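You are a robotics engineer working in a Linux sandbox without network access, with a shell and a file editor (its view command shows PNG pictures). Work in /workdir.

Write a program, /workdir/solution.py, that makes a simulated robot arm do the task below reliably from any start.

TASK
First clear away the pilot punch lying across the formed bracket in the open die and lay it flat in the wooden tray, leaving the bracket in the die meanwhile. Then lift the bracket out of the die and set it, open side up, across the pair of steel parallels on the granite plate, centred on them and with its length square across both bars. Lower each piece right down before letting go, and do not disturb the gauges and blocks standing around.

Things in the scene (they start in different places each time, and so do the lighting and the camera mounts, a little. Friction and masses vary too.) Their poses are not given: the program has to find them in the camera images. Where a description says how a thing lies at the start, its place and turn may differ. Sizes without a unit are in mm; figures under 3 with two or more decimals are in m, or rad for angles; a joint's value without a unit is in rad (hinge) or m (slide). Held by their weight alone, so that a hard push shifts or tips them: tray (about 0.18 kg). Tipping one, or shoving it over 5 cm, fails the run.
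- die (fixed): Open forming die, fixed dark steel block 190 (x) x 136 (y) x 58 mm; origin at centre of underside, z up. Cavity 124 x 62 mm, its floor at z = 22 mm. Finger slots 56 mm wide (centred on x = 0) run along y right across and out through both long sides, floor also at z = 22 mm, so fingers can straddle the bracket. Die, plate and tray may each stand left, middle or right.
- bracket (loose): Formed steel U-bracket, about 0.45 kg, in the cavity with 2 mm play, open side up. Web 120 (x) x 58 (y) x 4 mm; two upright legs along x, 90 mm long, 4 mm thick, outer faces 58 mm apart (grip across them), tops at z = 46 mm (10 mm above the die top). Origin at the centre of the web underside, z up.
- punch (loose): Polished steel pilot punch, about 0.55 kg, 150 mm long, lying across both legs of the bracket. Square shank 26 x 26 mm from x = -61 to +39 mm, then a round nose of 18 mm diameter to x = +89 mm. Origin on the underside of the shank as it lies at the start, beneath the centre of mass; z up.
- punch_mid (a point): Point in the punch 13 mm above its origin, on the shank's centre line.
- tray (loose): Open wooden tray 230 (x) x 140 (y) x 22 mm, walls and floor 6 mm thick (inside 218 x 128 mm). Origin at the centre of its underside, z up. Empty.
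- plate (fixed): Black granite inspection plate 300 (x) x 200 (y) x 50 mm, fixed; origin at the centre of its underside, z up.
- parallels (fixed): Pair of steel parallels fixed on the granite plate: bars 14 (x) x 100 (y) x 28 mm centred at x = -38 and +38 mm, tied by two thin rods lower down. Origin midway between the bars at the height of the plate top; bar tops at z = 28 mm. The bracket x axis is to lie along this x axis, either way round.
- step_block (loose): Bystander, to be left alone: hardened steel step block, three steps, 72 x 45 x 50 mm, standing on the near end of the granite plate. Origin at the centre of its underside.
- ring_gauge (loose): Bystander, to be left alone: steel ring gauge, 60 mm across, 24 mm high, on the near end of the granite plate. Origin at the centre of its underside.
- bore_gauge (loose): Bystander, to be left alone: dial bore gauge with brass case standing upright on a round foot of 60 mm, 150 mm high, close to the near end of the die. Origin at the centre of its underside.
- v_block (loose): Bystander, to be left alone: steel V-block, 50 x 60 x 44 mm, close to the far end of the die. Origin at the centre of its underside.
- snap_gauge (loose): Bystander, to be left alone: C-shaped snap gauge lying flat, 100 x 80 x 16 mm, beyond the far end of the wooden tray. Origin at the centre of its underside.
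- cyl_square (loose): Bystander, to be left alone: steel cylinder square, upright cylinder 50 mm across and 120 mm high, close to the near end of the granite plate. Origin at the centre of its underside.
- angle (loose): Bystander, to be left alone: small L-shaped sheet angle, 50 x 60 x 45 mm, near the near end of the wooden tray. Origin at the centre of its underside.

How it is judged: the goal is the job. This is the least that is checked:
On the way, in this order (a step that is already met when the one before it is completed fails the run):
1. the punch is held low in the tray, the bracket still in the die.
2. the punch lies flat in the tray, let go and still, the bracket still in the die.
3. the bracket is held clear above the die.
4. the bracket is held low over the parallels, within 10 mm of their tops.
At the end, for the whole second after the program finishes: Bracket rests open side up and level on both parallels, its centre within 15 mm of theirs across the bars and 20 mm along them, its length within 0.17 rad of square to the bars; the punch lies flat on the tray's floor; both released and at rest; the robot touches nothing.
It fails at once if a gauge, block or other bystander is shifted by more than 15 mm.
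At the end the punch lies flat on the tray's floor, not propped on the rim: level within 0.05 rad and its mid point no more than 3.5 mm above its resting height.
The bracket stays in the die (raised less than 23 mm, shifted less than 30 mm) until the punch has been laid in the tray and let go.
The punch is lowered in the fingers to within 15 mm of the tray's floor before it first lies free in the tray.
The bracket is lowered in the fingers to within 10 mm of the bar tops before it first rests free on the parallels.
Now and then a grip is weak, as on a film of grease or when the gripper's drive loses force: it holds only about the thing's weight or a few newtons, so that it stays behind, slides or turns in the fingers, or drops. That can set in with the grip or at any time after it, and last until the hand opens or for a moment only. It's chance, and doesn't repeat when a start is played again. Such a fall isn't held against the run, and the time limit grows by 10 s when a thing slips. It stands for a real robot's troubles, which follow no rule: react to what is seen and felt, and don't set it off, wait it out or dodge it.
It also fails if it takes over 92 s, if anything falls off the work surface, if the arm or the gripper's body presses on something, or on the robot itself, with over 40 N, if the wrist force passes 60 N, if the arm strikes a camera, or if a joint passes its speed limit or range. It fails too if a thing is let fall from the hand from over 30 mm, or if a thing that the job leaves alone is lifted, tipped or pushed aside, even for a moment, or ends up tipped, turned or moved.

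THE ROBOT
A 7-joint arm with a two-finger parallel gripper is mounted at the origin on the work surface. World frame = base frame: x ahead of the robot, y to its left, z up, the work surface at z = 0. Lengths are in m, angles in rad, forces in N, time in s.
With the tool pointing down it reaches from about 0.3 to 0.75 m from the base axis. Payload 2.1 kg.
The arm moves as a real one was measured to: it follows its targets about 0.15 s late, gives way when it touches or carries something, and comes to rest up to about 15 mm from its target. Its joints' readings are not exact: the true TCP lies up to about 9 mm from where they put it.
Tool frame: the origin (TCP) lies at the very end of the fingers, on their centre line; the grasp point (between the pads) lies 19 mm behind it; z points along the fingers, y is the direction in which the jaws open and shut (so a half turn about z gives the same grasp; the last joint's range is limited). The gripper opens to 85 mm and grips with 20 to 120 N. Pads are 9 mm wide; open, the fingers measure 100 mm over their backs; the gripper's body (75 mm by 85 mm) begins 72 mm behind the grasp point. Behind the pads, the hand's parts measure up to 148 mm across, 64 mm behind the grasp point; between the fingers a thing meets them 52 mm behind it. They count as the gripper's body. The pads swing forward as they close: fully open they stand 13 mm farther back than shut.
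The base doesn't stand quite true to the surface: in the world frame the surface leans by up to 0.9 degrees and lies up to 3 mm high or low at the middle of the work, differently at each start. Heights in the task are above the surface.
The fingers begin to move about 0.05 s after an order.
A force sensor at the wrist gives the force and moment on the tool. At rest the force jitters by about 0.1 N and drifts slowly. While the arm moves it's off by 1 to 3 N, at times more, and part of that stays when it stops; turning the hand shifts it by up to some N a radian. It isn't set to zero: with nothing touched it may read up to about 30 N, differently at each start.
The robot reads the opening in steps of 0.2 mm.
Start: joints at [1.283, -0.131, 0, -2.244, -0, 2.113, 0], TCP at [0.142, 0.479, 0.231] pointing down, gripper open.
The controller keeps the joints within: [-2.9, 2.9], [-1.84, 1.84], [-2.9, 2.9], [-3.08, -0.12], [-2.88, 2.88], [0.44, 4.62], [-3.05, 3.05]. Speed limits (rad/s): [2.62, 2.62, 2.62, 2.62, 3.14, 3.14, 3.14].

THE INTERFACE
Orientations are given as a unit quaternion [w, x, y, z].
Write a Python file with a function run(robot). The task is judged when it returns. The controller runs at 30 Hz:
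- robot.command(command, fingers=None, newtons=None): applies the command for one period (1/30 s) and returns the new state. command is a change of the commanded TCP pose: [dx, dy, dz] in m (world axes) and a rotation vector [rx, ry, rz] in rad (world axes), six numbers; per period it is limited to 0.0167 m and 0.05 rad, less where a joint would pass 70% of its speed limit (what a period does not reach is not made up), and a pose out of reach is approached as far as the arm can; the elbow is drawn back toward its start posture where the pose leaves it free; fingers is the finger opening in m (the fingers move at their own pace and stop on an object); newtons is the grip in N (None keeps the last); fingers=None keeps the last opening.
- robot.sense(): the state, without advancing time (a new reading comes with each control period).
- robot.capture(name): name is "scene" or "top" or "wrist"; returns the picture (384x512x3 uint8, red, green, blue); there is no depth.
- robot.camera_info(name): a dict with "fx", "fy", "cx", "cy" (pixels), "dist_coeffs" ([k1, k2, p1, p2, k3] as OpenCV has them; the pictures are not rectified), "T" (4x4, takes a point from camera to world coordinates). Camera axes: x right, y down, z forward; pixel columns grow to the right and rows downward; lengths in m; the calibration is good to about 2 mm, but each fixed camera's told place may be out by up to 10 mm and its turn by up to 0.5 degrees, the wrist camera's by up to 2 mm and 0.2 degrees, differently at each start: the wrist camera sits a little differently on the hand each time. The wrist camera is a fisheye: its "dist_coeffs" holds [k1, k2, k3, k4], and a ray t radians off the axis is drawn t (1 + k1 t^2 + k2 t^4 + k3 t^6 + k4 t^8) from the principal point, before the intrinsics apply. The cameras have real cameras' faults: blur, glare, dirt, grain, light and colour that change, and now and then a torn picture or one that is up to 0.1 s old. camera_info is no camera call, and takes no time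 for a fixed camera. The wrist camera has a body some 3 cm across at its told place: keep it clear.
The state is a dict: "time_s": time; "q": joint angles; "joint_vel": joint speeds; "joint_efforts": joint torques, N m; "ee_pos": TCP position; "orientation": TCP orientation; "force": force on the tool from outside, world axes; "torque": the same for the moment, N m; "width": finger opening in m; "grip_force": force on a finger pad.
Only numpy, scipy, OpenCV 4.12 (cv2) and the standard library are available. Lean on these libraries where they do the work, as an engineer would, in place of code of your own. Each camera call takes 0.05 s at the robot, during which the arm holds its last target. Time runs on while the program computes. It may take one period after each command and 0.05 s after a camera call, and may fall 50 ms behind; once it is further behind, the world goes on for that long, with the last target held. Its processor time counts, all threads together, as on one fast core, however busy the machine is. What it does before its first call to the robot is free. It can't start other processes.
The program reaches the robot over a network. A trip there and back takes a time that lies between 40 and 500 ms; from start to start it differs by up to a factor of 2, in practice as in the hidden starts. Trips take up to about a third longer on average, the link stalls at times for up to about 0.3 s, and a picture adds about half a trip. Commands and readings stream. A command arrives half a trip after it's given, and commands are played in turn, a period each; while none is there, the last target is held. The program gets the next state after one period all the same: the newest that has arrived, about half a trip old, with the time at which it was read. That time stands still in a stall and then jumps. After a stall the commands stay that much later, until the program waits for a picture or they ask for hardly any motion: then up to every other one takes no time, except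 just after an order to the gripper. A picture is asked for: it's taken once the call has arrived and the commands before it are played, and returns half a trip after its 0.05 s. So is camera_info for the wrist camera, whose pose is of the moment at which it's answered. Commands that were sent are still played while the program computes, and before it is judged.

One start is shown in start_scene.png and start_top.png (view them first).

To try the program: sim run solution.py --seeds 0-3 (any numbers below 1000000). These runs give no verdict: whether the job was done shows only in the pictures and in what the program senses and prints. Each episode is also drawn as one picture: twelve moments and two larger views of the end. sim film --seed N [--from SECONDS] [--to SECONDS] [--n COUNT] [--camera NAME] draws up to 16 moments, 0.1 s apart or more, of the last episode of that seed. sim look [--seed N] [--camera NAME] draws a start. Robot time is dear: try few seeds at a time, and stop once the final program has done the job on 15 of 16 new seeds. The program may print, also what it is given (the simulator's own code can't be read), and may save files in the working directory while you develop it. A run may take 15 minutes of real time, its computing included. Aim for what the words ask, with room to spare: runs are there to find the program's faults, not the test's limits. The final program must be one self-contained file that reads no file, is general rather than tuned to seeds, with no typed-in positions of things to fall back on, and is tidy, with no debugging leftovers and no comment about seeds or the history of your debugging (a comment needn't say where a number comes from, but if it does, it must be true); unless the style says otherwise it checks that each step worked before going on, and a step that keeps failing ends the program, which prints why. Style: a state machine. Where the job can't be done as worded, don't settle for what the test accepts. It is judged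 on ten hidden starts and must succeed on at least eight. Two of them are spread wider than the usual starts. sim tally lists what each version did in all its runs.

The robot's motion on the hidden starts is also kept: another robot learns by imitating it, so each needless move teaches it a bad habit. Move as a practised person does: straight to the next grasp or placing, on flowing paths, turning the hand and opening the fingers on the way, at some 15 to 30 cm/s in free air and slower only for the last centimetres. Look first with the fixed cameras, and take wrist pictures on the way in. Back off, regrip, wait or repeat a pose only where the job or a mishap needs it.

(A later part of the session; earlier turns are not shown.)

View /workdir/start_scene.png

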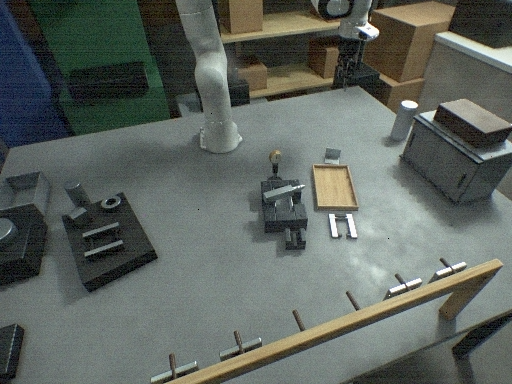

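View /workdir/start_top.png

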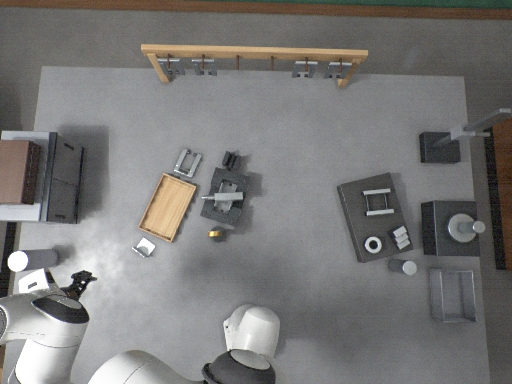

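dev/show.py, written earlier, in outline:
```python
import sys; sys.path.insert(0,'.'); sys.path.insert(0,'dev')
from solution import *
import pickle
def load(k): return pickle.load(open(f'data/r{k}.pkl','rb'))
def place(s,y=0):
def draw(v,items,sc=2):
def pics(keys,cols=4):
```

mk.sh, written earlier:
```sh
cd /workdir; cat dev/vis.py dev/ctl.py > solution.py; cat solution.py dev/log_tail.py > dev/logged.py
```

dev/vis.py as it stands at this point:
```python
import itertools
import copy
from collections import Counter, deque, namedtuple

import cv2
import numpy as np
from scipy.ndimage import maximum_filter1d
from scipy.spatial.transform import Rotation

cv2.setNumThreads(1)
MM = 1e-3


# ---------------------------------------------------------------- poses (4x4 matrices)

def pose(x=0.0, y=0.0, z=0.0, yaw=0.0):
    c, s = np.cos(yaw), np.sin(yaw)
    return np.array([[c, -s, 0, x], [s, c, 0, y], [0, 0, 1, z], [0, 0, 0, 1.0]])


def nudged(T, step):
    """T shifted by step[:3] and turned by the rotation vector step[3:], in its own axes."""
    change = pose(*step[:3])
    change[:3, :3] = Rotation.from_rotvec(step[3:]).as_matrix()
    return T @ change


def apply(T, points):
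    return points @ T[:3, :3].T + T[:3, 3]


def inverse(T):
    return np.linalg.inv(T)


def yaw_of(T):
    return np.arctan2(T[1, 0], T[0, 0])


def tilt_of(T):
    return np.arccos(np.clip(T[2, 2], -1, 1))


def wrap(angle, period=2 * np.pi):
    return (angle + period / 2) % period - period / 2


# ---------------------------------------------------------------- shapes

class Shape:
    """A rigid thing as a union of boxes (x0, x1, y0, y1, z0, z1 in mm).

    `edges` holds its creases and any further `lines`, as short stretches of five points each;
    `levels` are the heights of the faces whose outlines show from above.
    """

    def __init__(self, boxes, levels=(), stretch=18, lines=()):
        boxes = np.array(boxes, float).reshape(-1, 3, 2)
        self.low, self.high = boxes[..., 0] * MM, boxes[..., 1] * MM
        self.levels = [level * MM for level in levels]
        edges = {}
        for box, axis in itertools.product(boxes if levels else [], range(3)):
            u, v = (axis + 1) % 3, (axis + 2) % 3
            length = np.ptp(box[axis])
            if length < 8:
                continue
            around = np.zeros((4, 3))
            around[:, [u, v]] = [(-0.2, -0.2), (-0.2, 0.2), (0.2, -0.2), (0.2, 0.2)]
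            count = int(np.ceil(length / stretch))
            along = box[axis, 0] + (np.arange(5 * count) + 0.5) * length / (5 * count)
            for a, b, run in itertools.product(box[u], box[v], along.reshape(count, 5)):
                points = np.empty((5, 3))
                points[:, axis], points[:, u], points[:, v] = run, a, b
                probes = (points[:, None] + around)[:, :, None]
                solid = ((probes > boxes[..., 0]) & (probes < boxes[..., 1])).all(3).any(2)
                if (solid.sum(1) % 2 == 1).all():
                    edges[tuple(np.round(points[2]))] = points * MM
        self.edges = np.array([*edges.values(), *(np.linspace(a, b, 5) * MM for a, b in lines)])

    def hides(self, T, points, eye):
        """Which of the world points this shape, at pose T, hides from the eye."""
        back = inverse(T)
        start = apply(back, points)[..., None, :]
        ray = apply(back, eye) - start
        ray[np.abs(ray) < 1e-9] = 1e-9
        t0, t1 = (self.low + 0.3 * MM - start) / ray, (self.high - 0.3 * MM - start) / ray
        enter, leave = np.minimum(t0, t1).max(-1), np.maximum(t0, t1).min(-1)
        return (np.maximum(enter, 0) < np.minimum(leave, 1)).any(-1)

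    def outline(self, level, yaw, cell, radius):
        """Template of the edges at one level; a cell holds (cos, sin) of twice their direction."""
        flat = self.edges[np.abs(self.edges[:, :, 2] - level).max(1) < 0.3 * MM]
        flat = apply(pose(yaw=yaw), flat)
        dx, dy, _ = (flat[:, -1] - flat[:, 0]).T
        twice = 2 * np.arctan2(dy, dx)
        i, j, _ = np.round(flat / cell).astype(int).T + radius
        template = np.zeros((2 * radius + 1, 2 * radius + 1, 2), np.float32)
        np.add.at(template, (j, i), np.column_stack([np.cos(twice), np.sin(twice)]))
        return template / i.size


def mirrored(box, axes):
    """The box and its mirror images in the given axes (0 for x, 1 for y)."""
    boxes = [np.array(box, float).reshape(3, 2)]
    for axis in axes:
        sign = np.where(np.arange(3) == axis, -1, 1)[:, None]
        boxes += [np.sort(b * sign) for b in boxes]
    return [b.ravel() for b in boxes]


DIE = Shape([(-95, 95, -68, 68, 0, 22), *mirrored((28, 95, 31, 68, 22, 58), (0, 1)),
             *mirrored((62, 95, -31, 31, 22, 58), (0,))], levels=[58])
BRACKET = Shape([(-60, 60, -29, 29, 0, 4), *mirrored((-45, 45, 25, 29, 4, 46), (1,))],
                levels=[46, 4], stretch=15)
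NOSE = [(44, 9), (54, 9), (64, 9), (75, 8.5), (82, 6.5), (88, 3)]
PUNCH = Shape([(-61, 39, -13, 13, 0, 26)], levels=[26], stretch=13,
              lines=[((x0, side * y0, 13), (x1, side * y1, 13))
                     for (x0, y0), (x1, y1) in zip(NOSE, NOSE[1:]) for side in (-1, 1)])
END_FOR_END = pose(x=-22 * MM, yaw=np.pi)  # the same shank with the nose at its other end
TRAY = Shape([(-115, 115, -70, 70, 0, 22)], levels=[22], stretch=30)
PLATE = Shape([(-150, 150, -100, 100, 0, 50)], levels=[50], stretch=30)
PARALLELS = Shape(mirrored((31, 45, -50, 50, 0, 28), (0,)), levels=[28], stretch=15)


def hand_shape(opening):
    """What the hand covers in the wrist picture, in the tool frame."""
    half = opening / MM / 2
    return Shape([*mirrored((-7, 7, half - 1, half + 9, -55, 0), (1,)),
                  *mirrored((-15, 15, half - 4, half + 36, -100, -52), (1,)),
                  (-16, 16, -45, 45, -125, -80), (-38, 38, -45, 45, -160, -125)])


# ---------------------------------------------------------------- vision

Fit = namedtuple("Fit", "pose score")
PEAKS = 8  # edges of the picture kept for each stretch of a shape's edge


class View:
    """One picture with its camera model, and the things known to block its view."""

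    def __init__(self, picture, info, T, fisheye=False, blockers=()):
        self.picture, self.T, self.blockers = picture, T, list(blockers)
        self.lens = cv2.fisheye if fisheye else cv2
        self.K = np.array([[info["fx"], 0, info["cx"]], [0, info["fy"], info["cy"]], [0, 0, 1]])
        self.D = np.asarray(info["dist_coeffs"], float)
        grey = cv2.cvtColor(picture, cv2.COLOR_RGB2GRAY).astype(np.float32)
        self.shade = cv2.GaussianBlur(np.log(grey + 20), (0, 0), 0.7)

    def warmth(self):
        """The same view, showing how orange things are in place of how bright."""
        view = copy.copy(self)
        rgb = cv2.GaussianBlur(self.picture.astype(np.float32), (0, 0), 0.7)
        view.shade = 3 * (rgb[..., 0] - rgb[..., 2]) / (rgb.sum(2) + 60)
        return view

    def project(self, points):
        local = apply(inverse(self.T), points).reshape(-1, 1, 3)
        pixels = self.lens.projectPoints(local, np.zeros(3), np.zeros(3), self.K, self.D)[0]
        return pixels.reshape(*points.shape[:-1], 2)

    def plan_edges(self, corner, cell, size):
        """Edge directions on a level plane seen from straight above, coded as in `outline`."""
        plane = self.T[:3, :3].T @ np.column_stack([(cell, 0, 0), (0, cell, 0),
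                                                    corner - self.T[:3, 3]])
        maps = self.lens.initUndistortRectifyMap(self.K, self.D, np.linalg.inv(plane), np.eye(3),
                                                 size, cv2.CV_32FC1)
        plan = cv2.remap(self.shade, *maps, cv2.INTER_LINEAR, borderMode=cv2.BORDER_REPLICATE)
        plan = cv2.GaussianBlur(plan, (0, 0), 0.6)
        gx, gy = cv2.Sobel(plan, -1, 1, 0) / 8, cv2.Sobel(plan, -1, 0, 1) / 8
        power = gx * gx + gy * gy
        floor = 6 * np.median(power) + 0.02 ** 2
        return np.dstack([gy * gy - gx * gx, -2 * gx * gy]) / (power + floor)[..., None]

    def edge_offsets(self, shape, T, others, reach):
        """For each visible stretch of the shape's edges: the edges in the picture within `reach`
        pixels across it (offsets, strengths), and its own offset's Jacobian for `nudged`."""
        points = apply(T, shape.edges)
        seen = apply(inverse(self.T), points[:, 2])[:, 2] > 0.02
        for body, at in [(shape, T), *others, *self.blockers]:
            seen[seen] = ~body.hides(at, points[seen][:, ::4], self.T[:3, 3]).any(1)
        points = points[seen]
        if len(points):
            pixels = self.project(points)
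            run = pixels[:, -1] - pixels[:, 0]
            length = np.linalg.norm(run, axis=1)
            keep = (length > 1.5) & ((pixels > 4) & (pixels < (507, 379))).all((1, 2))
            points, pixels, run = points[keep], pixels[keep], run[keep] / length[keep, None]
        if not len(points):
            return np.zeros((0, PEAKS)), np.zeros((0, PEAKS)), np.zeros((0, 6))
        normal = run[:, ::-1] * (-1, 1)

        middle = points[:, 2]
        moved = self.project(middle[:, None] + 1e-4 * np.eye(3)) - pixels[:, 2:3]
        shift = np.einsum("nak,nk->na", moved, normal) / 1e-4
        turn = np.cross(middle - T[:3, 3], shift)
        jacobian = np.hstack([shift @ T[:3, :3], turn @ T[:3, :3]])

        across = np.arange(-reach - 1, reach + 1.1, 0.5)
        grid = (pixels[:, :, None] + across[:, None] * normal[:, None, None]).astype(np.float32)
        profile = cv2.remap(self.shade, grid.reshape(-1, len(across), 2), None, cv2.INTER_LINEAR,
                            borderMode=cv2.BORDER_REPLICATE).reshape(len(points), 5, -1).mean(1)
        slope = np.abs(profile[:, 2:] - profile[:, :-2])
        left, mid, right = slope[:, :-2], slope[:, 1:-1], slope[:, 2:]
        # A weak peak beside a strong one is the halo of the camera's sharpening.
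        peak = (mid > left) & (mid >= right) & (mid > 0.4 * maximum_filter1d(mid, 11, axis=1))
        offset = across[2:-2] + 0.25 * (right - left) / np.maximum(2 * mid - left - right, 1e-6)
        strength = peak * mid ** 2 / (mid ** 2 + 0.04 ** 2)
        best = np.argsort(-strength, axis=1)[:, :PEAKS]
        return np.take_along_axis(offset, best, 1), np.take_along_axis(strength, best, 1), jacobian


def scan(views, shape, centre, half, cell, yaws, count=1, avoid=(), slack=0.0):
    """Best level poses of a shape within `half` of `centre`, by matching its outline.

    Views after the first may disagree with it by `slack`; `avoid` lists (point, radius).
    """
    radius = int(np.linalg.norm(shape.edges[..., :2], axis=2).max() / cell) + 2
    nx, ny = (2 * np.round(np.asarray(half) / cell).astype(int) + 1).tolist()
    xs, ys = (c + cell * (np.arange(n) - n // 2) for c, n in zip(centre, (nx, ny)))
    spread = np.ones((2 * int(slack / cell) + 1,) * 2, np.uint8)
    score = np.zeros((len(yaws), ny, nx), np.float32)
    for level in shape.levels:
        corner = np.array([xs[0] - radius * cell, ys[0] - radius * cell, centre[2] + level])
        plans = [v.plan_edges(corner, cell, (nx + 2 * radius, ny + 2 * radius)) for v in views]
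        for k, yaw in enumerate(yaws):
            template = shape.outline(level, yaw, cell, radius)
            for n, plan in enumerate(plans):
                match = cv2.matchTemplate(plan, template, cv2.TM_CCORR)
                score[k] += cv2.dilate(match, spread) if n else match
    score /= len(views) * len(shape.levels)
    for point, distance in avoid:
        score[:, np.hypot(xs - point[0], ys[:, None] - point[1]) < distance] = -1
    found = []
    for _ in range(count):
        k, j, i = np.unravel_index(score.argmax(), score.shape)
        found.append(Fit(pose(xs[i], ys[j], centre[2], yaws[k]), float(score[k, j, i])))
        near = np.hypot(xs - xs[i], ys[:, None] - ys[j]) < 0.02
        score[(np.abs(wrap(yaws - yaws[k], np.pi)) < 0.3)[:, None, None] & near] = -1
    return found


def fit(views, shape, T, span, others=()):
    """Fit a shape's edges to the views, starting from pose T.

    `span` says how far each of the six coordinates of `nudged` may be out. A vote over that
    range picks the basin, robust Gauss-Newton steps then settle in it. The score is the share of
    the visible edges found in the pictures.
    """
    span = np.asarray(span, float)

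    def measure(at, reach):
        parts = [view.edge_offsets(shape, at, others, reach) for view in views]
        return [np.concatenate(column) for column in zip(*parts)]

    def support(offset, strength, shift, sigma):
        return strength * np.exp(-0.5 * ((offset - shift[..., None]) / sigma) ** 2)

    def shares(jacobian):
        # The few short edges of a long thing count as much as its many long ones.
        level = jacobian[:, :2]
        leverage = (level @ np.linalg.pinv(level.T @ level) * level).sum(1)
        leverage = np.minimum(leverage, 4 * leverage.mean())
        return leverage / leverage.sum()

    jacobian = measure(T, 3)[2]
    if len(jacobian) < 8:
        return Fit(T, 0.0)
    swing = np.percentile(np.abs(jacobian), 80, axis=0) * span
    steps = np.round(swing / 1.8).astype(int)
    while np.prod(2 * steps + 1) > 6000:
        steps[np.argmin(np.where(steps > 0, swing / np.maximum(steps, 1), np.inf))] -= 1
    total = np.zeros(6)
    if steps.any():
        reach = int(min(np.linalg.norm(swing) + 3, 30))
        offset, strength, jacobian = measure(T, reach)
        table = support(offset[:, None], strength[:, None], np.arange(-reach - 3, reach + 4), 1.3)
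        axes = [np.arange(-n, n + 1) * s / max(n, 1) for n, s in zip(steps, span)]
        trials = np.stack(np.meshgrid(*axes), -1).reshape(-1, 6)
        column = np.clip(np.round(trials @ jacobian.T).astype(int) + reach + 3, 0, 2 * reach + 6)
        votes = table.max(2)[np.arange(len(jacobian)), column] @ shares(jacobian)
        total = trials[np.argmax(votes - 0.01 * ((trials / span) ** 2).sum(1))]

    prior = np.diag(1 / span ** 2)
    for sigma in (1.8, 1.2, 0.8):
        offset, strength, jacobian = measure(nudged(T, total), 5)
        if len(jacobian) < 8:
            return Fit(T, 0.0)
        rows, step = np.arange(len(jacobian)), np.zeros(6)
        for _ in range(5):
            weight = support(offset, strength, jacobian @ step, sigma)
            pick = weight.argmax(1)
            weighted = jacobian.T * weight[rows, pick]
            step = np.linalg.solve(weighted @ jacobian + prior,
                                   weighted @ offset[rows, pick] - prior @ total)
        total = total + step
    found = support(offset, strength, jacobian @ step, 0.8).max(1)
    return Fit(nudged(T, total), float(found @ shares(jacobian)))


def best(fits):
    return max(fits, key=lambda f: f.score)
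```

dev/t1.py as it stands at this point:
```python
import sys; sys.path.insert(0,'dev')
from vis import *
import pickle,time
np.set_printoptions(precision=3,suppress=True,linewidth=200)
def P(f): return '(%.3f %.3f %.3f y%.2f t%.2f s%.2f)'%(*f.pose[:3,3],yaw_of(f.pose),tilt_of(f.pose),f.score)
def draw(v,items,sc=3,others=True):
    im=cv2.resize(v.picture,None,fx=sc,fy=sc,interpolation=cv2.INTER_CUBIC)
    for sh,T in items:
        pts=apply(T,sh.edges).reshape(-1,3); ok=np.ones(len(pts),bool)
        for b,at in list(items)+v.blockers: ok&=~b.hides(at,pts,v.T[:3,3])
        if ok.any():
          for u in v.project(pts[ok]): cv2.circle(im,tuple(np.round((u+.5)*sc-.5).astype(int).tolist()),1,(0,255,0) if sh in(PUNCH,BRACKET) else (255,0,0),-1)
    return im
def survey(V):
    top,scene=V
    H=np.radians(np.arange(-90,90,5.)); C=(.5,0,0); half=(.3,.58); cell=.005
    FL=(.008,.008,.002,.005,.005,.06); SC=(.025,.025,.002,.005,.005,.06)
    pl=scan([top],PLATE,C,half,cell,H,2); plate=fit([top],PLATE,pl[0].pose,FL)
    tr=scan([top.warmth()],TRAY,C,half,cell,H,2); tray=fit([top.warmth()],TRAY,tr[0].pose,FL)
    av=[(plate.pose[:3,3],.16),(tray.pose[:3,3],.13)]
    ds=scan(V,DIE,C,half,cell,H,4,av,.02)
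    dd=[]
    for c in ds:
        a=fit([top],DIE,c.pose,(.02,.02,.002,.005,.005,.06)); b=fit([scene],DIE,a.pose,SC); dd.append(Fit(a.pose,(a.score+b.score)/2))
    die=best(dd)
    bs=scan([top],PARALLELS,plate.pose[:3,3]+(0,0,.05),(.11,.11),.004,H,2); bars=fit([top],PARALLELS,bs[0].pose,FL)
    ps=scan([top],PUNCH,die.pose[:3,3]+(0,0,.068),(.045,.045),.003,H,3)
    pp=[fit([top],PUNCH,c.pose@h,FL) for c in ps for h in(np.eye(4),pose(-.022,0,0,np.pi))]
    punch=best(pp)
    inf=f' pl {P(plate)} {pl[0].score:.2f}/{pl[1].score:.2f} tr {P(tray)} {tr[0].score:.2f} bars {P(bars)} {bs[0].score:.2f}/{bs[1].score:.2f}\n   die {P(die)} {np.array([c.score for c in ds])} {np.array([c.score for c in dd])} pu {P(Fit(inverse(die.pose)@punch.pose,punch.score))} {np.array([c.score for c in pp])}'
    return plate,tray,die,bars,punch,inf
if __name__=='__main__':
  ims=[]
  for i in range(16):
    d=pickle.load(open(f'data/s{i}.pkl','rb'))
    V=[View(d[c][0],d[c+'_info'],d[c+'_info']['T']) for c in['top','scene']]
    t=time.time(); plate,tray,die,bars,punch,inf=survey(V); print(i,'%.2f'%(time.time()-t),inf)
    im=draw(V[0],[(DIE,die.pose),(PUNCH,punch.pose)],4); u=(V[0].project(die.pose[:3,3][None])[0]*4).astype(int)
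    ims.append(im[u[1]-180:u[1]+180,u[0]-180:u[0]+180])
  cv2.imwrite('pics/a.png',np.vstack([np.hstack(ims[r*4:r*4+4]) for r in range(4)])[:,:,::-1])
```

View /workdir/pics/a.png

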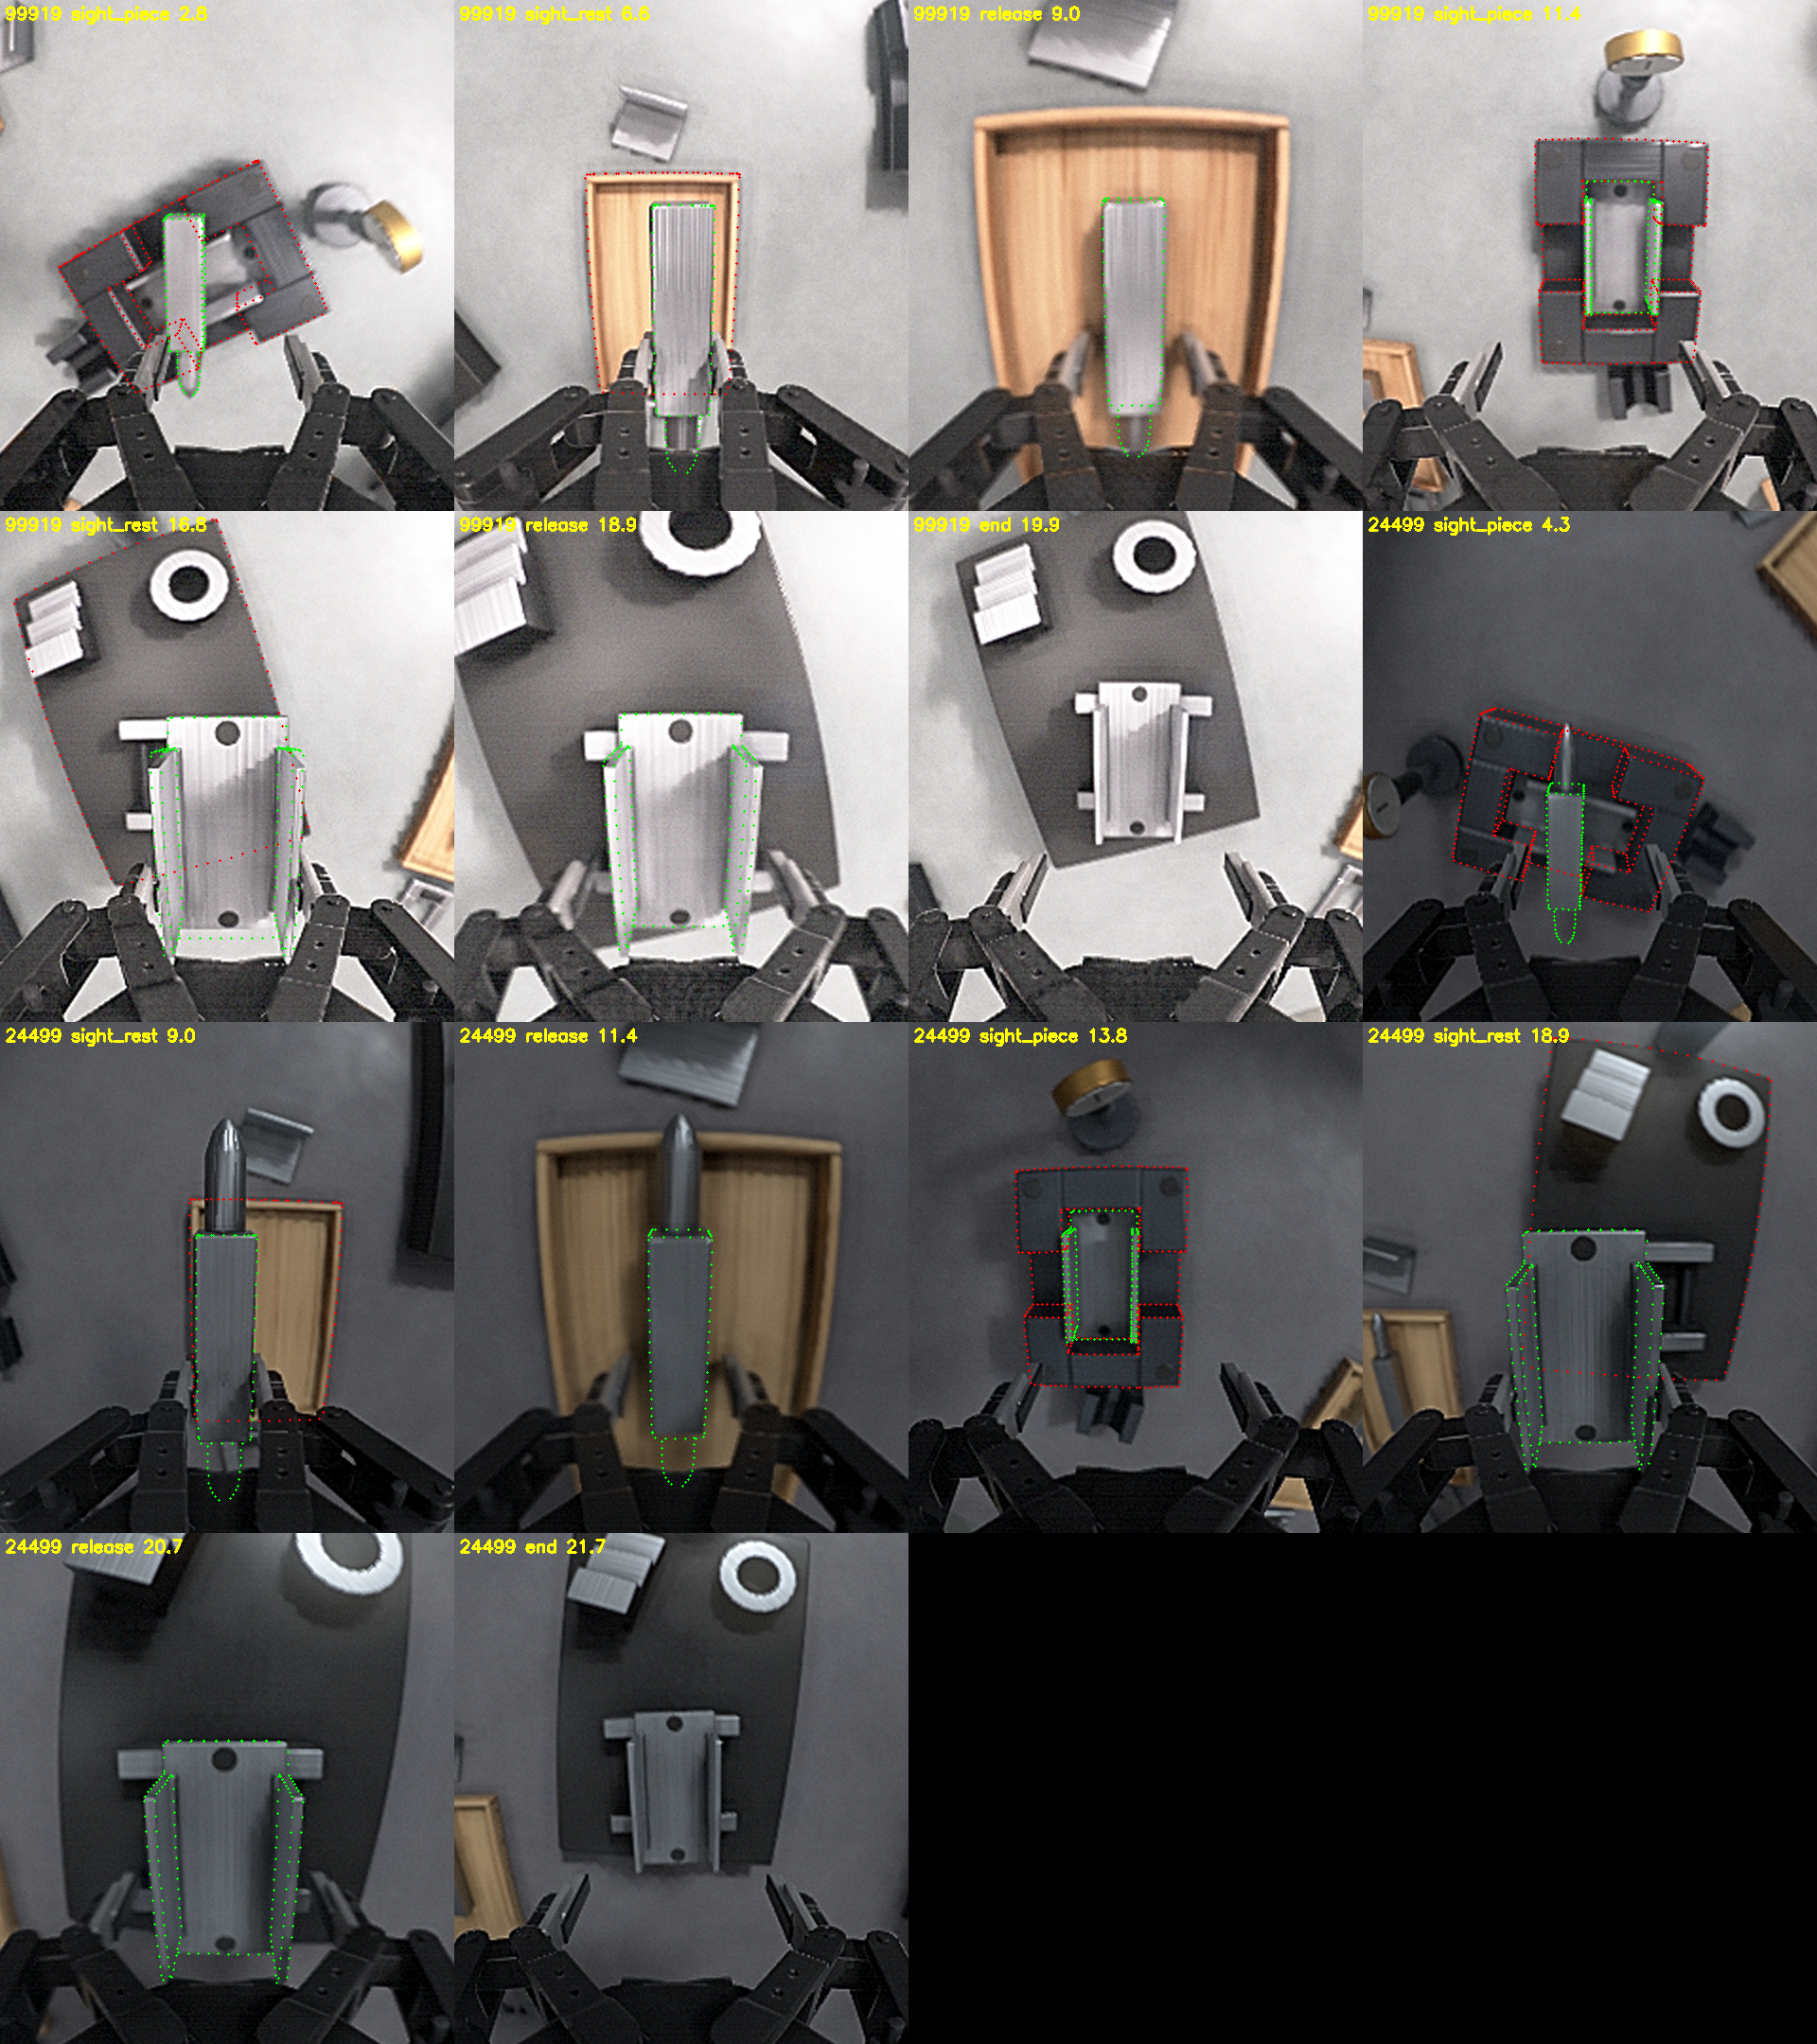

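```bash
cd /workdir; cat > dev/t4.py <<'E'
from show import *
def P(T,s=0): return '(%.4f %.4f %.4f y%.3f t%.3f,%.3f s%.2f)'%(*T[:3,3],yaw_of(T),*T[:2,2],s)
def view(d,n,age=.05):
    st,cam,p,s0,s1,at=d['pics'][n]; a=place(s0); b=place(s1,a[5]); h=hand_pose(b+age/(s1['time_s']-s0['time_s'])*(a-b))
    return View(p,d['info']['wrist'],h@d['mount'],True,[(hand_shape(s1['width']),h)]),h,at
if __name__=='__main__':
 for k in['99919','24499']:
  d=load(k)
  for f in d['fits']: print(f[0],f[1],f[2],P(f[3]),P(f[4],f[5]))
  for n in(6,7,8):
    v,h,at=view(d,n); print(d['pics'][n][0],d['pics'][n][4]['time_s']-d['pics'][n][3]['time_s'],P(h@DOWN))
    b=at['bracket'] if n>6 else [f[4] for f in d['fits'] if f[1]==6][0]
    b=fit([v],BRACKET,b,(.005,.005,.005,.02,.02,.04)); print('  br',P(*b))
    print('  pl',P(*fit([v],PLATE,at['plate'],LATER_LOOK,[(BRACKET,b.pose)])),' bars',P(*fit([v],PARALLELS,at['bars'],(.015,.015,.004,.005,.005,.04),[(BRACKET,b.pose)])))
E
python3 dev/t4.py
cat > dev/t5.py <<'E'
from show import *
from scipy.signal import savgol_filter
X=[];Y=[]
def add(t,cmd,pl):
    t=np.array(t);cmd=np.array(cmd);pl=np.array(pl)
    v=savgol_filter(pl,7,2,deriv=1,axis=0)/savgol_filter(t,7,2,deriv=1)[:,None]; a=savgol_filter(v,7,2,deriv=1,axis=0)*30
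    for i in range(10,len(t)-5):
        if np.diff(t[i-10:i+5]).max()>.06: continue
        b=np.arctan2(pl[i,1],pl[i,0]); R=pose(yaw=-b)[:2,:2]
        f=lambda x: np.array([*R@x[:2],x[2],*R@x[3:5],x[5]])
        X.append((f(v[i]),f(a[i]))); Y.append(f(pl[i]-cmd[i]))
for i in range(4):
    L=pickle.load(open(f'data/e{i}.pkl','rb'))['log']
    add([s['time_s'] for c,s in L],[[*c[:3],0,0,c[3]] for c,s in L],[place(s,c[3]) for c,s in L])
for k in sys.argv[1:]:
    L=load(k)['log']; add([l[3]['time_s'] for l in L],[l[1]+l[2] for l in L],[place(l[3],l[1][5]) for l in L])
X=np.array(X);Y=np.array(Y);v=X[:,0];a=X[:,1]
for lo,hi in[(-.3,-.15),(-.15,-.08),(-.08,-.025),(-.005,.005),(.025,.1),(.1,.4)]:
    m=(v[:,2]>lo)&(v[:,2]<hi)&(np.hypot(v[:,0],v[:,1])<np.maximum(.012,.35*abs(v[:,2])))
    print(lo,hi,m.sum(),(Y[m].mean(0)*1e3).round(1),(Y[m].std(0)*1e3).round(1))
E
python3 dev/t5.py 99919 24499
```

```text
survey 1 plate (0.4560 -0.3960 0.0000 y0.087 t0.000,0.000 s0.00) (0.4591 -0.4052 -0.0004 y0.130 t0.000,-0.000 s0.74)
survey 1 tray (0.6000 -0.0600 0.0000 y-0.524 t0.000,0.000 s0.00) (0.5984 -0.0629 0.0007 y-0.509 t-0.001,0.000 s0.66)
survey 1 die (0.5350 0.3000 0.0000 y-0.436 t0.000,0.000 s0.00) (0.5434 0.3093 0.0004 y-0.492 t-0.000,0.000 s0.55)
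survey 1 bars (0.5151 -0.3892 0.0496 y-0.175 t0.000,0.000 s0.00) (0.5150 -0.3887 0.0494 y-0.160 t-0.001,0.000 s0.70)
survey 1 punch (0.5434 0.3063 0.0684 y0.611 t0.000,0.000 s0.00) (0.5446 0.3078 0.0684 y0.607 t0.000,-0.000 s0.66)
sight_piece 2 die (0.5434 0.3093 0.0004 y-0.492 t-0.000,0.000 s0.00) (0.5492 0.3060 0.0048 y-0.485 t0.002,-0.016 s0.64)
sight_piece 2 punch (0.5504 0.3045 0.0728 y0.614 t0.000,0.000 s0.00) (0.5471 0.3042 0.0738 y0.612 t-0.001,0.000 s0.61)
sight_piece 2 punch (0.5324 0.2918 0.0728 y-2.527 t0.000,0.000 s0.00) (0.5290 0.2915 0.0732 y-2.523 t-0.001,0.001 s0.48)
sight_rest 3 punch (0.5767 -0.0329 0.1919 y-0.500 t0.010,0.007 s0.00) (0.5768 -0.0320 0.1893 y-0.500 t-0.084,0.059 s0.87)
sight_rest 3 tray (0.6041 -0.0663 0.0050 y-0.509 t-0.001,0.000 s0.00) (0.6030 -0.0695 0.0055 y-0.504 t-0.000,0.000 s0.75)
release 4 punch (0.5919 -0.0613 0.0060 y-0.503 t0.000,0.000 s0.00) (0.5897 -0.0611 0.0009 y-0.496 t-0.017,0.010 s0.66)
sight_piece 5 die (0.5492 0.3060 0.0048 y-0.485 t0.000,0.000 s0.00) (0.5471 0.3044 0.0064 y-0.488 t-0.009,0.005 s0.71)
sight_piece 5 bracket (0.5471 0.3044 0.0284 y-0.488 t0.000,0.000 s0.00) (0.5460 0.3051 0.0298 y-0.484 t-0.001,-0.001 s0.73)
sight_rest 6 bracket (0.5257 -0.3670 0.1866 y-0.156 t0.010,0.005 s0.00) (0.5234 -0.3661 0.1864 y-0.145 t-0.140,0.022 s0.63)
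sight_rest 6 plate (0.4649 -0.4086 0.0039 y0.130 t0.000,-0.000 s0.00) (0.4615 -0.4196 -0.0019 y0.140 t-0.004,0.000 s0.85)
release 7 bracket (0.5198 -0.4014 0.0809 y-0.142 t0.000,0.000 s0.00) (0.5192 -0.4008 0.0762 y-0.143 t-0.044,-0.017 s0.65)
sight_rest 0.19170000000000087 (0.5278 -0.3673 0.1930 y-0.156 t0.002,0.006 s0.00)
  br (0.5235 -0.3657 0.1856 y-0.139 t-0.142,0.012 s0.64)
  pl (0.4615 -0.4196 -0.0019 y0.141 t-0.004,0.000 s0.85)  bars (0.5162 -0.4003 0.0524 y-0.157 t-0.001,-0.000 s0.80)
release 0.125 (0.5251 -0.4019 0.0864 y-0.145 t-0.016,-0.009 s0.00)
  br (0.5185 -0.4007 0.0800 y-0.145 t-0.003,0.002 s0.75)
  pl (0.4597 -0.4171 -0.0022 y0.135 t-0.002,0.003 s0.83)  bars (0.5131 -0.3974 0.0497 y-0.151 t-0.000,-0.000 s0.61)
end 0.13340000000000174 (0.5333 -0.4075 0.1855 y-0.137 t-0.049,0.012 s0.00)
  br (0.5188 -0.4028 0.0787 y-0.148 t-0.039,0.002 s0.82)
  pl (0.4593 -0.4189 -0.0027 y0.133 t-0.002,0.003 s0.91)  bars (0.5137 -0.3999 0.0496 y-0.157 t-0.001,0.000 s0.77)
survey 1 plate (0.3900 0.3780 0.0000 y0.000 t0.000,0.000 s0.00) (0.3878 0.3770 -0.0006 y-0.058 t0.000,0.001 s0.76)
survey 1 tray (0.6060 0.1200 0.0000 y0.000 t0.000,0.000 s0.00) (0.6090 0.1199 0.0006 y0.036 t-0.001,-0.000 s0.76)
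survey 1 die (0.5300 -0.2500 0.0000 y0.436 t0.000,0.000 s0.00) (0.5271 -0.2498 0.0001 y0.444 t0.000,-0.000 s0.61)
survey 1 bars (0.4518 0.3730 0.0494 y0.087 t0.000,0.000 s0.00) (0.4525 0.3750 0.0495 y0.045 t-0.001,-0.000 s0.75)
survey 1 punch (0.5421 -0.2738 0.0681 y-0.873 t0.000,0.000 s0.00) (0.5407 -0.2719 0.0680 y-0.880 t0.000,-0.000 s0.61)
sight_piece 2 die (0.5271 -0.2498 0.0001 y0.444 t0.000,-0.000 s0.00) (0.5399 -0.2781 0.0012 y0.439 t-0.001,0.013 s0.63)
sight_piece 2 punch (0.5534 -0.3003 0.0691 y-0.886 t0.000,0.000 s0.00) (0.5522 -0.2979 0.0687 y-0.881 t0.000,0.001 s0.67)
sight_piece 2 punch (0.5394 -0.2833 0.0691 y2.256 t0.000,0.000 s0.00) (0.5459 -0.2903 0.0685 y2.267 t0.001,0.000 s0.46)
sight_rest 3 punch (0.5904 0.0622 0.1866 y0.045 t0.005,0.008 s0.00) (0.5920 0.0615 0.1838 y0.037 t-0.113,0.003 s0.95)
sight_rest 3 tray (0.6219 0.0916 0.0017 y0.036 t-0.001,-0.000 s0.00) (0.6300 0.0992 0.0020 y0.041 t-0.000,-0.000 s0.73)
release 4 punch (0.6186 0.0981 0.0100 y0.031 t0.000,0.000 s0.00) (0.6169 0.0972 0.0082 y0.029 t0.002,0.010 s0.67)
sight_piece 5 die (0.5399 -0.2781 0.0012 y0.439 t0.000,0.000 s0.00) (0.5438 -0.2783 0.0020 y0.450 t-0.006,0.001 s0.76)
sight_piece 5 bracket (0.5438 -0.2783 0.0240 y0.450 t0.000,0.000 s0.00) (0.5454 -0.2773 0.0236 y0.440 t-0.000,0.001 s0.72)
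sight_rest 6 bracket (0.4707 0.3097 0.1838 y0.043 t0.009,-0.029 s0.00) (0.4695 0.3080 0.1824 y0.051 t0.002,-0.023 s0.81)
sight_rest 6 plate (0.4006 0.3487 0.0005 y-0.058 t0.000,0.001 s0.00) (0.4091 0.3639 -0.0028 y-0.062 t-0.002,0.001 s0.75)
release 7 bracket (0.4787 0.3643 0.0789 y0.051 t0.000,0.000 s0.00) (0.4792 0.3647 0.0799 y0.045 t-0.008,-0.016 s0.74)
sight_rest 0.20000000000000284 (0.4731 0.3096 0.1896 y0.043 t0.002,-0.029 s0.00)
  br (0.4695 0.3078 0.1823 y0.054 t0.001,-0.016 s0.82)
  pl (0.4091 0.3639 -0.0028 y-0.062 t-0.002,0.001 s0.75)  bars (0.4727 0.3610 0.0511 y0.029 t-0.001,-0.000 s0.64)
release 0.11659999999999826 (0.4833 0.3653 0.0854 y0.043 t-0.018,0.004 s0.00)
  br (0.4792 0.3646 0.0798 y0.045 t-0.004,-0.014 s0.74)
  pl (0.4051 0.3639 -0.0026 y-0.057 t-0.004,-0.003 s0.81)  bars (0.4690 0.3614 0.0495 y0.047 t-0.000,-0.000 s0.60)
end 0.11669999999999803 (0.4900 0.3671 0.1874 y0.024 t-0.059,-0.005 s0.00)
  br (0.4812 0.3640 0.0794 y0.047 t-0.013,-0.009 s0.75)
  pl (0.4076 0.3636 -0.0023 y-0.059 t-0.002,0.000 s0.85)  bars (0.4716 0.3607 0.0485 y0.044 t-0.001,-0.000 s0.70)
-0.3 -0.15 93 [-9.8  0.4 24.7 -7.  25.1 -6.3] [ 3.2  3.7  9.7 17.7  7.  16.1]
-0.15 -0.08 67 [-8.7 -0.  13.1 -4.6 28.8 -2.4] [ 2.6  4.2 11.3 20.3  6.5 11.3]
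-0.08 -0.025 95 [-6.3  0.4  5.1 -4.7 25.3 -0.4] [ 0.9  1.7  4.5 16.8  3.5  6.1]
-0.005 0.005 91 [-1.4  0.7 -3.4  0.1  8.5 -0. ] [ 3.5  2.4  6.4 10.8 16.3 13. ]
0.025 0.1 130 [  5.1   1.7 -13.7   4.4 -13.6 200.3] [ 2.6  2.6 10.1  7.9  7.8 76.1]
0.1 0.4 90 [ 11.4   1.3 -48.8   1.5 -15.8   3.9] [ 9.2 11.8 21.3 13.9 17.6 25.2]
```

```bash
cd /workdir; cat > dev/t6.py <<'E'
from t4 import *
d=load('24499'); v,h,at=view(d,2); fs=[f for f in d['fits'] if f[1]==2]
oth=[(DIE,fs[0][4])]
tr=fs[1][4]@END_FOR_END
ims=[]
for dx in(-12,-8,-4,0,4,8):
    f=fit([v],PUNCH,tr@pose(dx*MM),(.001,.002,.002,.005,.005,.02),oth); g=fit([v],PUNCH,tr@pose(dx*MM),NEAR,oth); print(dx,P(*f),P(*g))
    if dx in(-12,0): ims.append(draw(v,[(PUNCH,f.pose)],6)[900:1750,1250:1750])
cv2.imwrite('pics/a.png',np.hstack(ims)[:,:,::-1])
E
python3 dev/t6.py
```

View /workdir/pics/a.png

```text
-12 (0.5458 -0.2903 0.0682 y2.266 t0.001,0.001 s0.43) (0.5439 -0.2880 0.0679 y2.264 t0.001,0.001 s0.54)
-8 (0.5434 -0.2874 0.0684 y2.264 t0.001,0.001 s0.52) (0.5383 -0.2812 0.0683 y2.262 t0.000,0.001 s0.56)
-4 (0.5404 -0.2839 0.0671 y2.263 t0.001,0.001 s0.42) (0.5437 -0.2878 0.0680 y2.264 t0.001,0.001 s0.52)
0 (0.5382 -0.2809 0.0685 y2.261 t0.000,0.001 s0.56) (0.5382 -0.2810 0.0684 y2.263 t0.000,0.001 s0.57)
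4 (0.5358 -0.2779 0.0683 y2.260 t0.001,0.001 s0.36) (0.5381 -0.2809 0.0685 y2.263 t0.000,0.001 s0.57)
8 (0.5331 -0.2749 0.0683 y2.265 t0.001,0.001 s0.41) (0.5381 -0.2809 0.0686 y2.262 t0.000,0.001 s0.57)
```

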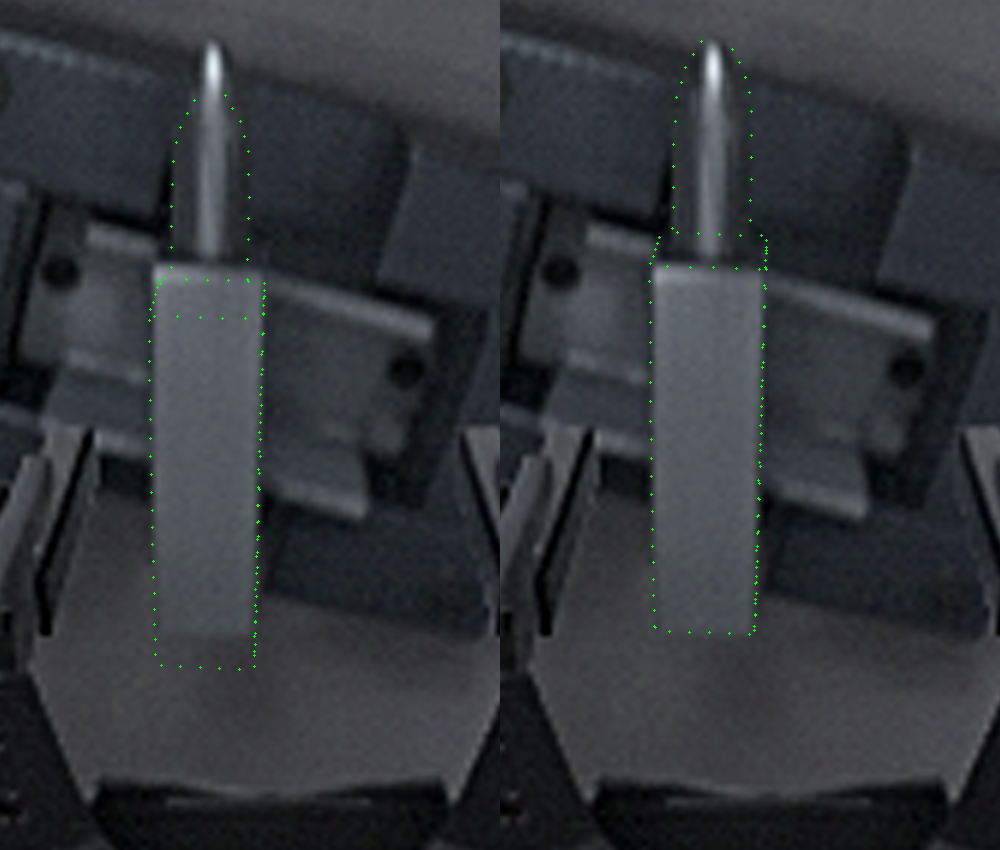

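```bash
cd /workdir; python3 - <<'E'
s=open('dev/vis.py').read()
s=s.replace("stretch=18, lines=()):","stretch=18):")
s=s.replace("        self.edges = np.array([*edges.values(), *(np.linspace(a, b, 5) * MM for a, b in lines)])",
"""        self.edges = np.array(list(edges.values())).reshape(-1, 5, 3)
        self.outlines = [np.abs(self.edges[..., 2] - level).max(1) < 0.3 * MM
                         for level in self.levels]
        self.trust = np.where(np.any(self.outlines, axis=0), 1.0, 0.35)""")
s=s.replace("""its creases and any further `lines`, as short stretches of five points each;
    `levels` are the heights of the faces whose outlines show from above.""","""its creases as short stretches of five points each. `levels` are the heights of
    the faces whose outlines show from above; their edges are trusted more than the rest.""")
s=s.replace("""        flat = self.edges[np.abs(self.edges[:, :, 2] - level).max(1) < 0.3 * MM]
        flat = apply(pose(yaw=yaw), flat)""","""        flat = apply(pose(yaw=yaw), self.edges[self.outlines[self.levels.index(level)]])""")
a=s.index("NOSE = [");b=s.index("END_FOR_END")
s=s[:a]+"PUNCH = Shape([(-61, 39, -13, 13, 0, 26)], levels=[26], stretch=13)  # its shank\n"+s[b:]
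s=s.replace("""(offsets, strengths), and its own offset's Jacobian for `nudged`.\"\"\"""","""(offsets, strengths), its own offset's Jacobian for `nudged`, its trust.\"\"\"""")
s=s.replace("""        points = points[seen]
""","""        points, trust = points[seen], shape.trust[seen]
""")
s=s.replace("""            points, pixels, run = points[keep], pixels[keep], run[keep] / length[keep, None]
""","""            points, pixels, trust = points[keep], pixels[keep], trust[keep]
            run = run[keep] / length[keep, None]
""")
s=s.replace("np.zeros((0, 6))\n","np.zeros((0, 6)), trust\n")
s=s.replace("        return np.take_along_axis(offset, best, 1), np.take_along_axis(strength, best, 1), jacobian","""        offset, strength = (np.take_along_axis(a, strongest, 1) for a in (offset, strength))
        return offset, strength, jacobian, trust

    def nose_contrast(self, T):
        \"\"\"Contrast across the place of the nose of a punch at pose T; None if that is hidden.\"\"\"
        x, y = np.meshgrid(np.linspace(50, 78, 8), np.linspace(-10, 10, 15))
        points = apply(T, np.dstack([x, y, np.full_like(x, 15)]) * MM)
        seen = np.ones(x.shape[1], bool)
        for body, at in self.blockers:
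            seen &= ~body.hides(at, points, self.T[:3, 3]).any(0)
        if seen.sum() < 3:
            return None
        pixels = self.project(points[:, seen]).astype(np.float32)
        profile = np.median(cv2.remap(self.shade, pixels, None, cv2.INTER_LINEAR), axis=1)
        # Both flanks of the nose show, whereas an edge behind it gives one step only.
        return float(np.abs(np.diff(profile)).sum() - 0.8 * abs(profile[-1] - profile[0]))""")
s=s.replace("        best = np.argsort","        strongest = np.argsort")
s=s.replace("def shares(jacobian):","def shares(jacobian, trust):").replace("""        leverage = np.minimum(leverage, 4 * leverage.mean())""","""        leverage = np.minimum(leverage, 4 * leverage.mean()) * trust""")
s=s.replace("offset, strength, jacobian = measure","offset, strength, jacobian, trust = measure").replace("shares(jacobian)","shares(jacobian, trust)")
s=s.replace("weighted = jacobian.T * weight[rows, pick]","weighted = jacobian.T * weight[rows, pick] * trust")
open('dev/vis.py','w').write(s)
E
sh dev/mk.sh; python3 dev/t6.py
cat > dev/t7.py <<'E'
from t4 import *
import t1,vis
def nc(v,T): return '%s/%s'%tuple('%.2f'%c if c is not None else '-' for c in(v.nose_contrast(T),v.nose_contrast(T@END_FOR_END)))
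def right(T): return T if T[1,0]>0 else T@END_FOR_END
for i in range(16):
    d=pickle.load(open(f'data/s{i}.pkl','rb'))
    V=[vis.View(d[c][0],d[c+'_info'],d[c+'_info']['T']) for c in['top','scene']]
    plate,tray,die,bars,punch,inf=t1.survey(V); T=right(punch.pose); r=inverse(die.pose)@T
    o=f'{i} {r[:2,3]} {punch.score:.2f} die {die.score:.2f} top {nc(V[0],T)}'
    if i<4:
      for nm,im,info,s0,s1,s2 in pickle.load(open(f'data/e{i}.pkl','rb'))['shots'][:4]:
        v=View(im,info,info['T'],True,[(hand_shape(s2['width']),hand_pose(place(s2)))]); f=fit([v],DIE,die.pose,FIRST_LOOK,[(PUNCH,T)]); p=fit([v],PUNCH,f.pose@r,NEAR); o+=f'\n     {P(*f)} {P(*p)} {nc(v,p.pose)}'
    print(o)
for k in['99919','24499']:
  d=load(k)
  for n in(2,3,4):
    v,h,at=view(d,n); T=[f for f in d['fits'] if f[1]==n and f[2]=='punch'][0]; T0=T[4] if n==2 else T[3]
    if k=='24499': T0=T0@END_FOR_END
    a=fit([v],PUNCH,T0,SNUG); b=fit([v],PUNCH,T0,IN_FINGERS); print(k,n,P(*a),P(*b),nc(v,b.pose))
E
python3 dev/t7.py
```

```text
-12 (0.5458 -0.2901 0.0681 y2.263 t0.000,0.001 s0.45) (0.5438 -0.2877 0.0681 y2.263 t0.000,0.001 s0.47)
-8 (0.5433 -0.2871 0.0683 y2.262 t0.000,0.001 s0.46) (0.5384 -0.2811 0.0682 y2.261 t0.000,0.001 s0.74)
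-4 (0.5405 -0.2836 0.0670 y2.261 t0.000,0.001 s0.47) (0.5384 -0.2810 0.0683 y2.261 t0.000,0.001 s0.74)
0 (0.5383 -0.2809 0.0684 y2.261 t0.000,0.001 s0.74) (0.5383 -0.2809 0.0684 y2.261 t0.000,0.001 s0.74)
4 (0.5358 -0.2778 0.0682 y2.260 t0.000,0.001 s0.42) (0.5312 -0.2720 0.0680 y2.258 t0.000,0.001 s0.51)
8 (0.5333 -0.2748 0.0684 y2.263 t0.001,0.001 s0.49) (0.5382 -0.2808 0.0685 y2.261 t0.000,0.001 s0.74)
0 [ 0.001 -0.004] 0.76 die 0.58 top 0.27/0.03
     (0.5469 0.3060 0.0090 y-0.487 t-0.010,-0.006 s0.74) (0.5460 0.3030 0.0765 y0.608 t-0.010,-0.006 s0.89) 0.79/0.07
     (0.5459 0.3069 0.0086 y-0.486 t-0.011,-0.007 s0.68) (0.5448 0.3038 0.0759 y0.610 t-0.011,-0.008 s0.85) 0.70/0.07
     (0.5450 0.3070 0.0072 y-0.483 t-0.013,-0.005 s0.65) (0.5441 0.3039 0.0750 y0.605 t-0.013,-0.006 s0.80) 0.50/0.08
     (0.5459 0.3046 0.0068 y-0.488 t-0.006,0.002 s0.76) (0.5455 0.3018 0.0748 y0.603 t-0.007,0.002 s0.78) 1.20/0.01
1 [-0.003 -0.004] 0.81 die 0.63 top 0.74/0.01
     (0.5420 -0.2735 0.0003 y0.439 t0.003,0.000 s0.69) (0.5415 -0.2785 0.0679 y2.258 t0.002,-0.000 s0.93) 1.69/0.02
     (0.5433 -0.2744 0.0037 y0.444 t-0.006,0.002 s0.68) (0.5415 -0.2778 0.0705 y2.258 t-0.006,0.002 s0.91) 2.19/0.04
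     (0.5416 -0.2713 0.0023 y0.446 t-0.007,0.000 s0.65) (0.5412 -0.2770 0.0691 y2.262 t-0.008,-0.000 s0.87) 2.60/0.04
     (0.5428 -0.2776 0.0021 y0.446 t-0.006,-0.001 s0.75) (0.5411 -0.2806 0.0691 y2.263 t-0.006,-0.001 s0.89) 1.10/0.06
2 [ 0.007 -0.002] 0.80 die 0.68 top 0.71/0.03
     (0.6220 -0.0411 0.0036 y-0.412 t0.003,-0.005 s0.59) (0.6271 -0.0460 0.0709 y0.995 t0.003,-0.005 s0.84) 1.36/0.17
     (0.6216 -0.0401 0.0035 y-0.410 t0.003,-0.008 s0.62) (0.6265 -0.0450 0.0706 y0.997 t0.003,-0.008 s0.86) 1.98/0.16
     (0.6210 -0.0393 0.0021 y-0.409 t0.004,-0.014 s0.66) (0.6261 -0.0439 0.0687 y0.997 t0.003,-0.013 s0.76) 2.46/0.21
     (0.6220 -0.0426 0.0021 y-0.411 t-0.009,0.001 s0.73) (0.6274 -0.0465 0.0692 y0.994 t-0.009,0.001 s0.84) 1.64/0.06
3 [0.006 0.003] 0.79 die 0.67 top 0.82/0.01
     (0.4665 -0.4402 -0.0010 y0.084 t-0.005,-0.001 s0.74) (0.4704 -0.4370 0.0666 y1.153 t-0.004,-0.002 s0.90) 1.55/0.06
     (0.4654 -0.4396 -0.0015 y0.087 t-0.006,-0.006 s0.75) (0.4690 -0.4363 0.0661 y1.154 t-0.005,-0.007 s0.87) 1.84/0.17
     (0.4653 -0.4386 -0.0025 y0.088 t-0.010,-0.008 s0.73) (0.4690 -0.4350 0.0645 y1.148 t-0.010,-0.008 s0.80) 2.53/0.33
     (0.4637 -0.4409 -0.0003 y0.078 t-0.006,0.007 s0.73) (0.4683 -0.4368 0.0670 y1.146 t-0.006,0.006 s0.87) 1.54/0.07
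4 [ 0.017 -0.004] 0.88 die 0.70 top 0.24/0.01
5 [0.    0.001] 0.75 die 0.73 top 0.57/0.07
6 [ 0.014 -0.003] 0.76 die 0.64 top 0.19/0.17
7 [0.012 0.   ] 0.79 die 0.66 top 0.97/0.08
8 [0.003 0.001] 0.84 die 0.66 top 1.70/0.01
9 [-0.008  0.001] 0.82 die 0.73 top 0.25/0.16
10 [ 0.01  -0.008] 0.66 die 0.69 top 0.18/0.05
11 [0.002 0.003] 0.86 die 0.65 top 0.93/0.03
12 [ 0.017 -0.003] 0.87 die 0.62 top 0.62/0.06
13 [-0.016  0.002] 0.91 die 0.68 top 0.84/0.03
14 [ 0.018 -0.002] 0.84 die 0.75 top 1.28/0.00
15 [-0.011  0.001] 0.86 die 0.71 top 1.09/0.01
99919 2 (0.5456 0.3039 0.0743 y0.620 t-0.001,0.001 s0.57) (0.5425 0.3025 0.0808 y0.611 t0.016,0.016 s0.71) 0.62/0.08
99919 3 (0.5739 -0.0310 0.1921 y-0.497 t0.010,0.007 s0.81) (0.5767 -0.0320 0.1892 y-0.501 t-0.083,0.059 s0.88) -/0.08
99919 4 (0.5893 -0.0607 0.0050 y-0.499 t-0.000,0.000 s0.64) (0.5901 -0.0614 -0.0006 y-0.498 t-0.027,0.014 s0.67) -/0.17
24499 2 (0.5383 -0.2809 0.0684 y2.261 t0.000,0.001 s0.74) (0.5400 -0.2833 0.0638 y2.262 t-0.028,0.035 s0.77) 1.32/-
24499 3 (0.5666 0.0602 0.1860 y-3.096 t0.004,0.008 s0.88) (0.5676 0.0605 0.1801 y-3.106 t-0.018,0.007 s0.92) 2.51/-
24499 4 (0.5976 0.0969 0.0092 y-3.112 t-0.000,0.000 s0.72) (0.5945 0.0968 0.0076 y-3.114 t0.017,0.001 s0.74) 1.14/-
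```

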